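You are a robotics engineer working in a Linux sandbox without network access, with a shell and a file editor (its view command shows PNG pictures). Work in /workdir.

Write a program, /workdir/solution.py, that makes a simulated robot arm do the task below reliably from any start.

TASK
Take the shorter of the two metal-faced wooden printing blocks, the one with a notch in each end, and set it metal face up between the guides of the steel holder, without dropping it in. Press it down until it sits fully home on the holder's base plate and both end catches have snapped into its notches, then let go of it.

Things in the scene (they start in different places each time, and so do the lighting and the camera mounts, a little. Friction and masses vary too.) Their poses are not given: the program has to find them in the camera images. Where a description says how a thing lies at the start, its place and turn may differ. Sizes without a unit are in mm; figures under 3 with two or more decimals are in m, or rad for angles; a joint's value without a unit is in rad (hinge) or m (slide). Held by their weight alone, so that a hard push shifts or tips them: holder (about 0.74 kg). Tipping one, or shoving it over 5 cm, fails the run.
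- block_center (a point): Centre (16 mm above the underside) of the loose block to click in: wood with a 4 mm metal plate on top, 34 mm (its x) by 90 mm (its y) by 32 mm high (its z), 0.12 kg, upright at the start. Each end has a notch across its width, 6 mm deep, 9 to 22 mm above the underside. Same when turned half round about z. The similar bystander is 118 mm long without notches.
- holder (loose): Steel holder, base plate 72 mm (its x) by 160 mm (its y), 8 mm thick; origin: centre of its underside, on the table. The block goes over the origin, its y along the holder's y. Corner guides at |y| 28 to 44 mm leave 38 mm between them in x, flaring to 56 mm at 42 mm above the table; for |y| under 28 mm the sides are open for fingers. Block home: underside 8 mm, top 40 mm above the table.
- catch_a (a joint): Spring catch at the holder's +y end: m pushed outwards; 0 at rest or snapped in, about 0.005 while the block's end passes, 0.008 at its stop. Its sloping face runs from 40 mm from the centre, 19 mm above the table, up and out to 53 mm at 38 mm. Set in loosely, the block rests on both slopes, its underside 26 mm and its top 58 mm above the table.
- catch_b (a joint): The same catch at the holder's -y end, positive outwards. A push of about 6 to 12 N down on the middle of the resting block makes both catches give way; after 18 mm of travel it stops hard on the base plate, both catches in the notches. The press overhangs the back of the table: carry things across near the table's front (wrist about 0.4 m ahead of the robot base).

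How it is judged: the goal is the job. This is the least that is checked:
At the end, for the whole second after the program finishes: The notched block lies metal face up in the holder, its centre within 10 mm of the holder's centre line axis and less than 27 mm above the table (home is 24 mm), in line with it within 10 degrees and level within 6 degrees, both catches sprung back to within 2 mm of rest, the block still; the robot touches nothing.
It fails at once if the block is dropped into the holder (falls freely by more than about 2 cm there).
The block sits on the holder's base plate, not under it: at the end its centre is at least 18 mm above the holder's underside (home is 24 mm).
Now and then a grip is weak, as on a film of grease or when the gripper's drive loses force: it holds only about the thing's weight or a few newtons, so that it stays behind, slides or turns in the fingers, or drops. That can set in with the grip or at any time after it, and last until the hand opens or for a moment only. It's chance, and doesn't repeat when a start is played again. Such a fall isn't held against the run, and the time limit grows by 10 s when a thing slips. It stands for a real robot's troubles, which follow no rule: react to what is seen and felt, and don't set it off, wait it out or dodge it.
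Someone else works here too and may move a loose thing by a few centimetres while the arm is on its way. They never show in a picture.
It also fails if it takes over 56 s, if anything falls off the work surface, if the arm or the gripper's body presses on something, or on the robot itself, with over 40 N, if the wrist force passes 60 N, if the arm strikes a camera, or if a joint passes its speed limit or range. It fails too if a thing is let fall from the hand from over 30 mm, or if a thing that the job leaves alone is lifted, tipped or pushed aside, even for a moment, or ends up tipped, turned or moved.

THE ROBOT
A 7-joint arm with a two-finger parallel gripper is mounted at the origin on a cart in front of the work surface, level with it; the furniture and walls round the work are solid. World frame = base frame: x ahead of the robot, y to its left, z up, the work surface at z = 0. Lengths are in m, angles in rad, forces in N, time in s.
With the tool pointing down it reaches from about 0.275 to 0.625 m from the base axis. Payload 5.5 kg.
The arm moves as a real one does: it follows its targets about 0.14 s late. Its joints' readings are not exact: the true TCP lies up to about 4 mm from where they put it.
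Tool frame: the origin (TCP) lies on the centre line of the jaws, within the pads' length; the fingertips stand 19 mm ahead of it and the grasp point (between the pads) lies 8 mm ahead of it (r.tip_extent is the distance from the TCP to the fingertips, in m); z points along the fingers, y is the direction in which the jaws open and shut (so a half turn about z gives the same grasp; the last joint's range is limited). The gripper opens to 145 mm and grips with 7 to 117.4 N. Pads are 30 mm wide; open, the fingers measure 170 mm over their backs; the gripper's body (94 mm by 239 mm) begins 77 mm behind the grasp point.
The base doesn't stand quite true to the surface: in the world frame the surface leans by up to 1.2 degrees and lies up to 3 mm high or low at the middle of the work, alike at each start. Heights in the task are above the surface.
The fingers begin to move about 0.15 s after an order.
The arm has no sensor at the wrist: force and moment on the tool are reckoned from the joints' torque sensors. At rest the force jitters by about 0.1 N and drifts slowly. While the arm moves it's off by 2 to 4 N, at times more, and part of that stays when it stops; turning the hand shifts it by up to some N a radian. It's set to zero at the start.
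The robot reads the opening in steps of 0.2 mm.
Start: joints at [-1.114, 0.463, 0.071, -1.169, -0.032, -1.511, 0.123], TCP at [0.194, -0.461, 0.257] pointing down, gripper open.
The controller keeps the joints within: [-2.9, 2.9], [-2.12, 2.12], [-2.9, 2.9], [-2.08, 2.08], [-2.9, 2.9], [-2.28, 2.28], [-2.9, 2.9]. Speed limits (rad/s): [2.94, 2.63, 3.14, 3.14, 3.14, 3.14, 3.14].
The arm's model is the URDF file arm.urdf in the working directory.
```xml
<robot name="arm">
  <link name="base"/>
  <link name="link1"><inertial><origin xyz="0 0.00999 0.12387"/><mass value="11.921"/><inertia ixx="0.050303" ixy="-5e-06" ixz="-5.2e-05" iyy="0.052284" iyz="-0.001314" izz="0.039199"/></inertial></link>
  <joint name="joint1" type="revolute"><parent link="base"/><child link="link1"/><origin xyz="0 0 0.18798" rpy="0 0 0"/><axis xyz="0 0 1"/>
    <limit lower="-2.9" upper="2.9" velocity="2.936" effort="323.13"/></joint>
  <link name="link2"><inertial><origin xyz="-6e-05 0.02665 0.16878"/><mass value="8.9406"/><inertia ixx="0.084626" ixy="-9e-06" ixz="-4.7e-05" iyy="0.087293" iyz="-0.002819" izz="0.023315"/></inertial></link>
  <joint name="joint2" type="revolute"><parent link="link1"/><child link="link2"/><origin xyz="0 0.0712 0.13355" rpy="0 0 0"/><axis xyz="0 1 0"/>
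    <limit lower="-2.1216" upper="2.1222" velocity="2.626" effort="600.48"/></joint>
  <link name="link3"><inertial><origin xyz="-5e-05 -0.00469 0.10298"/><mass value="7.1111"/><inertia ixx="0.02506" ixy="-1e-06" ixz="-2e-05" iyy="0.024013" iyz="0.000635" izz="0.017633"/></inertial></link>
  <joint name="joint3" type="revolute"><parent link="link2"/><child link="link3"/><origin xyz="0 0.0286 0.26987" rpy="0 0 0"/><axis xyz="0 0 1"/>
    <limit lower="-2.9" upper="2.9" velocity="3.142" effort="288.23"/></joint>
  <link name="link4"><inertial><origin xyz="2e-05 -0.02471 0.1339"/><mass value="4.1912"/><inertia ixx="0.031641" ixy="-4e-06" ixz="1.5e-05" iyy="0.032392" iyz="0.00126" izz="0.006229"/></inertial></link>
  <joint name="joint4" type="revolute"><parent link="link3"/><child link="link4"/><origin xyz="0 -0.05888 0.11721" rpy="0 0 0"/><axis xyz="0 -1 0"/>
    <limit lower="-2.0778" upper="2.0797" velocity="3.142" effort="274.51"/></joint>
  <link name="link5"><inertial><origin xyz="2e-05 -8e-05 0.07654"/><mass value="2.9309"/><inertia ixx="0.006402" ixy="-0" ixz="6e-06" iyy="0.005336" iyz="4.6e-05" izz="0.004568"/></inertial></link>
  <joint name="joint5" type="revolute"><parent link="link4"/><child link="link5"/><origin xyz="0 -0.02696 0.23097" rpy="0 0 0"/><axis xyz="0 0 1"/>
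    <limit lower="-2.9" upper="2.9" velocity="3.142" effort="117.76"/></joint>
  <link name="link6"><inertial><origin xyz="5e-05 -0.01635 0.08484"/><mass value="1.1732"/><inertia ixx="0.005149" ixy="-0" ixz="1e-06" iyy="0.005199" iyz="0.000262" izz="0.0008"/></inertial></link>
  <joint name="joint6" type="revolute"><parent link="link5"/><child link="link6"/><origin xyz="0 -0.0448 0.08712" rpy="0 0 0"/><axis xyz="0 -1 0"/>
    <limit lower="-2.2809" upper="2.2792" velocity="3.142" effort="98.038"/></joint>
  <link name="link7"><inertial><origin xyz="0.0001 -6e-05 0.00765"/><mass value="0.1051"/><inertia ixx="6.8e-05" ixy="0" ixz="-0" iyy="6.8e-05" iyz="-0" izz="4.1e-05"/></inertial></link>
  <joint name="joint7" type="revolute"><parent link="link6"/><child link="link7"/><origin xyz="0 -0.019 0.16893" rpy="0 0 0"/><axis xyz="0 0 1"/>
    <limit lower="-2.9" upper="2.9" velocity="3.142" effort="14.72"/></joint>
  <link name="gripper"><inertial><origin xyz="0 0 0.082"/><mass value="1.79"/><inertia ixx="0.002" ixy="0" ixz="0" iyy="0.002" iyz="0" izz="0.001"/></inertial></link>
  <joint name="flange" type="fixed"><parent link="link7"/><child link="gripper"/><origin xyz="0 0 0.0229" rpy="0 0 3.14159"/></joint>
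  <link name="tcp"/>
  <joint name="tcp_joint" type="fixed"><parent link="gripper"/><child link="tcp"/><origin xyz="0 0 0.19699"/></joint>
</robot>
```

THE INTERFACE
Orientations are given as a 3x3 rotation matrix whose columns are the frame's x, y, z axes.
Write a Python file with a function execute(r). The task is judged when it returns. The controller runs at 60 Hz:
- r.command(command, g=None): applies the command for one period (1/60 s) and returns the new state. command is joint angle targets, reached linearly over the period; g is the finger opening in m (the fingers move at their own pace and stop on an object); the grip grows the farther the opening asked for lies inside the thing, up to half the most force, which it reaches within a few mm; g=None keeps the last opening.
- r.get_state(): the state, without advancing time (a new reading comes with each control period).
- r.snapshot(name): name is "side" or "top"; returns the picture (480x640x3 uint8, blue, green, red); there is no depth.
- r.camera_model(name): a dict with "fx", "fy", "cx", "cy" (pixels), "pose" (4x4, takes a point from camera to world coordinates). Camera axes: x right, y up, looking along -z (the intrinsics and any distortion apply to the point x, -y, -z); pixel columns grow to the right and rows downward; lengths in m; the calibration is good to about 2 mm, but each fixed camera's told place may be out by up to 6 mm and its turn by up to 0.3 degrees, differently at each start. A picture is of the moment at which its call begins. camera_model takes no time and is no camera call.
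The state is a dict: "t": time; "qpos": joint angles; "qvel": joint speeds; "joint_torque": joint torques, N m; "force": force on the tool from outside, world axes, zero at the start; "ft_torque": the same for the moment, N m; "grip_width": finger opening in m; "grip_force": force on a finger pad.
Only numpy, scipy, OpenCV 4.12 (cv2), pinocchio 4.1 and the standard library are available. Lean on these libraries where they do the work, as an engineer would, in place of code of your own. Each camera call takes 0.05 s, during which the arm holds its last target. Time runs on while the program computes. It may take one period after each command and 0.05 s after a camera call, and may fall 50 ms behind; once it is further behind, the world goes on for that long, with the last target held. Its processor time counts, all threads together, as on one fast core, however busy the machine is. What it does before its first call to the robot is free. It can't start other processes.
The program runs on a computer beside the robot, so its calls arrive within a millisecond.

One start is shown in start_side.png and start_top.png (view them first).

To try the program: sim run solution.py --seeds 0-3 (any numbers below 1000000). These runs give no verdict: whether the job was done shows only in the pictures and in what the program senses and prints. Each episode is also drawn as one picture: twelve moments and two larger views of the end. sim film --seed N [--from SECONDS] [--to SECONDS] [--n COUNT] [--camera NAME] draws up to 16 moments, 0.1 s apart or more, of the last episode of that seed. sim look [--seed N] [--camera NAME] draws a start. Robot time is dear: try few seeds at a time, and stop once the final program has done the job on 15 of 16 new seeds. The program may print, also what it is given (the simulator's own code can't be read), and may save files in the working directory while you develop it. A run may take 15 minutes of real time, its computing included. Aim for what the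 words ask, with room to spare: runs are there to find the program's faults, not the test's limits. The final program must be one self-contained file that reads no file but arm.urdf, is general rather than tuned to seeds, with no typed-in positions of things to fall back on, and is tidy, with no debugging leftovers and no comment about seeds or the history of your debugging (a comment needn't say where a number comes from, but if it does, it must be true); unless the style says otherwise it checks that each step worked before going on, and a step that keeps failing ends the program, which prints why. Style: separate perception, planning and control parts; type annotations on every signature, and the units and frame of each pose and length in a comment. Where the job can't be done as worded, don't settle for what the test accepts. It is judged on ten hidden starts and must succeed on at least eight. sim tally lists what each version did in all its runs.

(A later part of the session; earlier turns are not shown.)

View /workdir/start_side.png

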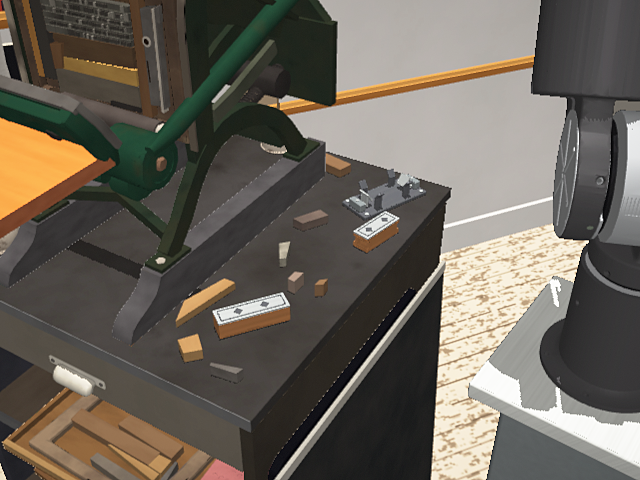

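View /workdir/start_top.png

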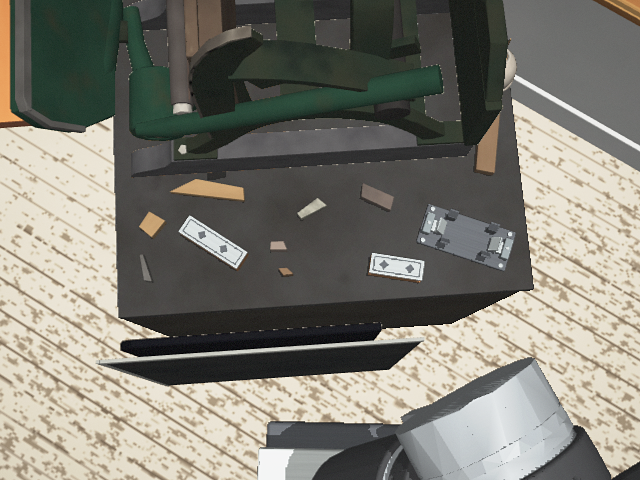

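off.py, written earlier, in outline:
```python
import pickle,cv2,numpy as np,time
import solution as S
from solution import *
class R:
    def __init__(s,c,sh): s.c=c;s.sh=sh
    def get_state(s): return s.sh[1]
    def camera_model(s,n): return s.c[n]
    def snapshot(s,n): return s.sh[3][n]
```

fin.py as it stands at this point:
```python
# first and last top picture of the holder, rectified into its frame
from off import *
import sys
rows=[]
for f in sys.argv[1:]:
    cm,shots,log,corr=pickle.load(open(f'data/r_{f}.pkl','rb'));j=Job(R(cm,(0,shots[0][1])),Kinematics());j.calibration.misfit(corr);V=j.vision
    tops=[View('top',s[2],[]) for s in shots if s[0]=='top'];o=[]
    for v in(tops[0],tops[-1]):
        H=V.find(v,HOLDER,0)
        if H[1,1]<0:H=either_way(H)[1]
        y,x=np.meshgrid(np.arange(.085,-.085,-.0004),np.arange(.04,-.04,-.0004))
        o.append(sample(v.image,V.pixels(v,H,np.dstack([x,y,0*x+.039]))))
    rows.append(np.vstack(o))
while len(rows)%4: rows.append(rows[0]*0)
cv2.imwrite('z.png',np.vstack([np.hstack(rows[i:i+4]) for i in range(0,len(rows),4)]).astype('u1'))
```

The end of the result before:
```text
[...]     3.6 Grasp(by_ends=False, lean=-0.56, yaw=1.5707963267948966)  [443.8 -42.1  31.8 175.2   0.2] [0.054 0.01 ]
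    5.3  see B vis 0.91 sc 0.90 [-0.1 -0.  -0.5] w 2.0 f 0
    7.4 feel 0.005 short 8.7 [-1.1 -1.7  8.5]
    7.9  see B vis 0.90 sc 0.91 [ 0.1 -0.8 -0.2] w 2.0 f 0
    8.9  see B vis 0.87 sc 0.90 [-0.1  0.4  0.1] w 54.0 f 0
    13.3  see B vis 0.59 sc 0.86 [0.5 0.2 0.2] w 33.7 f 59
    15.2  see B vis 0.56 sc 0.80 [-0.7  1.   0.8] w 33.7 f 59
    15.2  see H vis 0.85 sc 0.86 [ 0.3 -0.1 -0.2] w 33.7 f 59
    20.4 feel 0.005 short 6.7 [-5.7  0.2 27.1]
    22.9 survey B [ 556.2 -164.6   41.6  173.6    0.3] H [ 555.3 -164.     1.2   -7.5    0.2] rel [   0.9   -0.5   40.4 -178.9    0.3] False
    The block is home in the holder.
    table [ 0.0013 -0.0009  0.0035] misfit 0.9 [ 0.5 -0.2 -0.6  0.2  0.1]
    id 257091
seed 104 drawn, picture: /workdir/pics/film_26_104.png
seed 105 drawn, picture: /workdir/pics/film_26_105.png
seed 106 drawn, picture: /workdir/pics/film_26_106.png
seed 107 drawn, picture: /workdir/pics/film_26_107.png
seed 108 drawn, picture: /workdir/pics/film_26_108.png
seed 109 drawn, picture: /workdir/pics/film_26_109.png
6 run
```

```bash
cd /workdir; cat > hm.py <<'E'
from off import *
import sys
for f in sys.argv[1:]:
    cm,shots,log,corr=pickle.load(open(f'data/r_{f}.pkl','rb'));j=Job(R(cm,(0,shots[0][1])),Kinematics());j.calibration.misfit(corr);V=j.vision
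    Hs=[V.find(View('top',s[2],[]),HOLDER,0) for s in shots if s[0]=='top'];sv=View('side',shots[1][2],[])
    a,sc=V.track(sv,V.pattern(sv,HOLDER,Hs[0]),Hs[0],.01)
    print(f,'moved',[((H[:2,3]-Hs[0][:2,3])*1000).round(1) for H in Hs[1:]],'side-top',((a[:2,3]-Hs[0][:2,3])*1000).round(1),round(sc,2),'H0',P(Hs[0]))
cm,shots,log,corr=pickle.load(open('data/r_254580.pkl','rb'));K=Kinematics()
for s in [s for s in log if 16.5<s['t']<21.2][::8]: print('%.2f'%s['t'],(K.tool(s['qpos'])[:3,3]*1000).round(1),s['force'].round(1),s['ft_torque'].round(2),round(s['grip_force']))
E
python3 hm.py 254580 244220 246787 284296 258478 264076 253131 264846 256603 257091 253228; python3 fin.py 254580 244220 246787 284296 258478 264076 253131 264846 256603 257091 253228
```

View /workdir/z.png

```text
254580 moved [array([-1.9,  6. ]), array([-2.4,  6.3])] side-top [-0.7  0.4] 0.83 H0 [ 0.4713 -0.1537  0.0049 10.713   0.5343]
244220 moved [array([0.1, 3.4])] side-top [ 0.2 -1.1] 0.79 H0 [  0.4962  -0.1577   0.0039 178.0804   0.3901]
246787 moved [array([0.5, 3.6])] side-top [0.1 0.3] 0.85 H0 [  0.5085  -0.1882   0.0033 159.053    0.2547]
284296 moved [array([-0.,  0.]), array([-0.,  0.]), array([-0.5,  1.5])] side-top [-0.1 -0.9] 0.84 H0 [  0.4828  -0.0876   0.003  170.7871   0.156 ]
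258478 moved [array([ 0.1, -2.1])] side-top [0.  0.6] 0.85 H0 [   0.5038   -0.1954    0.0035 -175.8764    0.3169]
264076 moved [array([0. , 0.2]), array([-3.2, -1.5])] side-top [-0.6  0.5] 0.84 H0 [ 0.5032 -0.1909  0.0039 16.3381  0.5554]
253131 moved [array([-1.5, -3.5])] side-top [-0.  -1.2] 0.83 H0 [  0.4961  -0.1878   0.0038 162.8853   0.4477]
264846 moved [array([0., 0.]), array([-0.5, -2.7])] side-top [-0.2  0.7] 0.83 H0 [   0.5202   -0.1357    0.0046 -179.9664    0.4611]
256603 moved [array([0., 0.]), array([-2. ,  0.9])] side-top [-0.1 -1.1] 0.85 H0 [ 0.5125 -0.1656  0.0031 -7.0385  0.2304]
257091 moved [array([-0.2, -0.4])] side-top [-0.3  0.8] 0.89 H0 [  0.5553  -0.1636   0.0012 172.3121   0.2088]
253228 moved [array([-0. ,  0.1]), array([ 0.5, -2.1])] side-top [0.1 1.1] 0.78 H0 [   0.5316   -0.1968    0.003  -166.7932    0.3186]
16.51 [ 471.7 -152.3   89.3] [-1.7  7.3 -1.1] [-0.52 -0.12  1.23] 59
16.64 [ 471.5 -152.9   89.1] [-1.8  6.6 -0.7] [-0.55 -0.22  1.11] 59
16.77 [ 471.4 -153.1   88.9] [-1.6  6.5 -0.9] [-0.45 -0.08  1.14] 59
16.91 [ 470.7 -153.2   87.6] [-0.2  7.1 -0.1] [-0.63 -0.17  1.47] 59
17.04 [ 472.8 -153.6   85.9] [-1.5  6.3  0.4] [-0.73 -0.44  1.12] 59
17.18 [ 473.6 -153.8   83.6] [-2.   6.2 -0.7] [-0.54 -0.29  0.95] 59
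17.31 [ 472.3 -153.5   80.5] [-2.2  5.6 -1.5] [-0.28 -0.01  0.84] 59
17.44 [ 471.9 -153.4   78. ] [-1.   5.8  1.3] [-0.81 -0.54  1.09] 59
17.57 [ 471.7 -153.3   75.5] [-0.6  6.4  0.4] [-0.66 -0.28  1.28] 59
17.71 [ 471.6 -153.3   73.2] [-2.   6.6  0.1] [-0.66 -0.39  1.05] 59
17.84 [ 471.5 -153.3   70.9] [-2.1  5.3 -1. ] [-0.35 -0.14  0.77] 59
17.98 [ 471.5 -153.3   68.6] [-1.9  5.4 -1.4] [-0.35 -0.02  0.86] 9
18.11 [ 471.7 -153.4   66.4] [-0.4  3.5  1.7] [-0.7  -0.27  0.93] 59
18.24 [ 471.9 -153.5   64.3] [0.1 3.1 2.9] [-0.96 -0.53  0.93] 59
18.38 [ 471.5 -153.3   62.3] [0.  5.3 4.9] [-0.45 -0.48  0.9 ] 59
18.51 [ 471.6 -153.3   61.9] [-0.3  5.6  5.1] [-0.45 -0.32  0.97] 59
18.64 [ 471.6 -153.3   61.7] [-1.9  5.3  5.2] [-0.56 -0.12  1.01] 59
18.77 [ 471.6 -153.2   60.2] [-0.6  3.7  5.3] [-0.67 -0.5   0.75] 59
18.91 [ 471.5 -153.1   58.6] [0.1 3.8 4.3] [-0.58 -0.17  1.05] 59
19.04 [ 471.6 -153.4   57.4] [1.2 3.8 6.7] [-0.79 -0.56  1.06] 59
19.18 [ 471.6 -153.4   56.1] [0.1 3.  5.7] [-0.61 -0.35  0.8 ] 59
19.31 [ 471.6 -153.4   54.8] [0.3 3.8 7.1] [-0.93 -0.54  1.06] 59
19.44 [ 471.5 -153.4   53.4] [0.  4.7 0.3] [-1.11 -0.34  1.31] 59
19.57 [ 471.1 -153.2   51.9] [-1.5  5.3 -3.3] [-0.53 -0.17  1.1 ] 59
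19.71 [ 470.9 -153.2   51.5] [-2.3  4.9 -3.4] [-0.48 -0.02  0.91] 59
19.84 [ 471.2 -153.2   51.5] [-2.7  4.8 -4. ] [-0.35  0.13  0.85] 59
19.98 [ 471.8 -153.3   51.5] [-2.6  5.8 -2.4] [-0.51 -0.1   1.02] 59
20.11 [ 471.8 -153.3   50.4] [-0.1  5.   1.1] [-0.74 -0.57  1.03] 59
20.24 [ 471.6 -153.4   49.9] [-1.8  8.4 14.8] [-0.51 -0.12  1.1 ] 59
20.38 [ 471.7 -153.4   49.7] [-4.2  9.7 22.5] [-0.51  0.52  1.08] 59
20.51 [ 471.8 -153.4   49.6] [-4.4 10.6 25.8] [-0.52  0.43  1.06] 59
20.64 [ 471.8 -153.4   49.5] [0.3 5.5 1.6] [-0.61 -0.27  1.2 ] 0
20.77 [ 471.8 -153.4   49.5] [-0.4  4.9  1.4] [-0.6  -0.33  1.01] 0
20.91 [ 471.8 -153.4   49.5] [-0.4  5.1  1.5] [-0.6  -0.33  1.01] 0
21.04 [ 471.8 -153.4   49.5] [-0.5  5.2  1.3] [-0.6  -0.34  1.  ] 0
21.18 [ 466.  -152.6   52.5] [-0.9  5.8 -4.2] [-0.2  -0.58  0.69] 1
```

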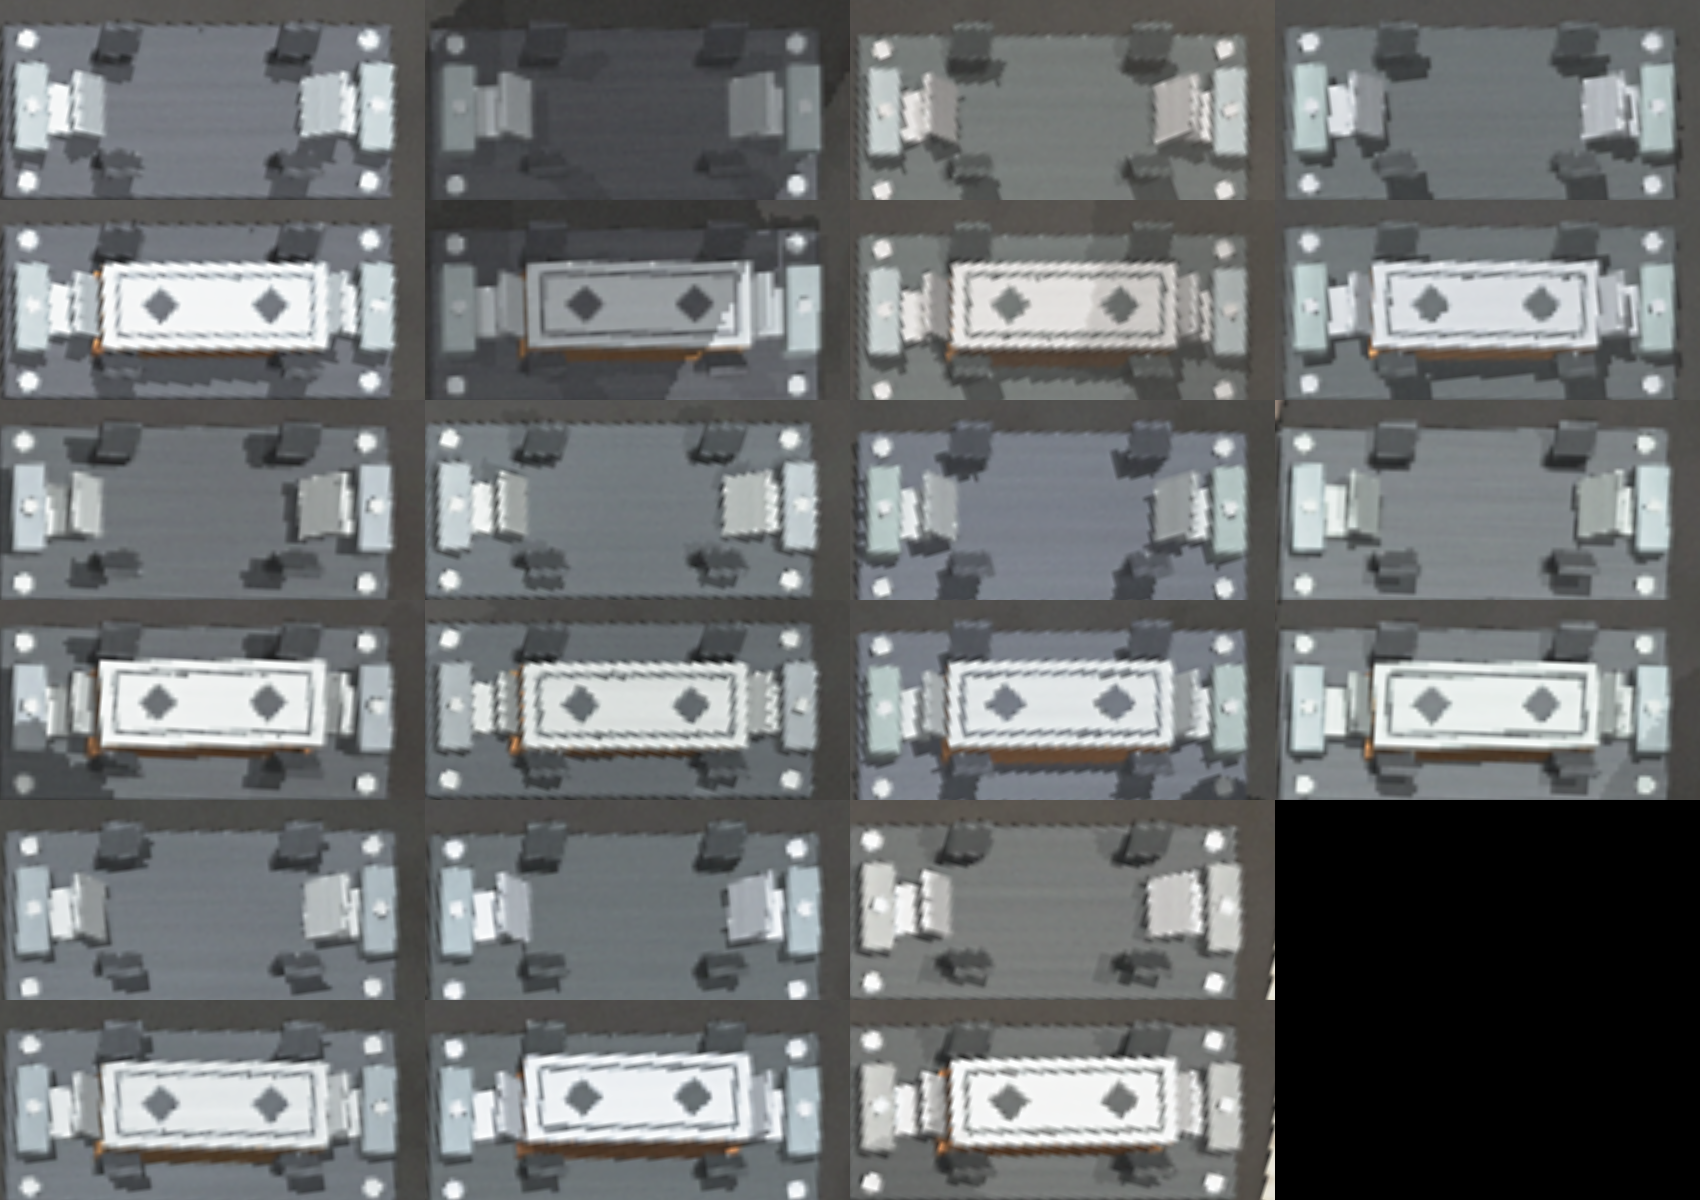

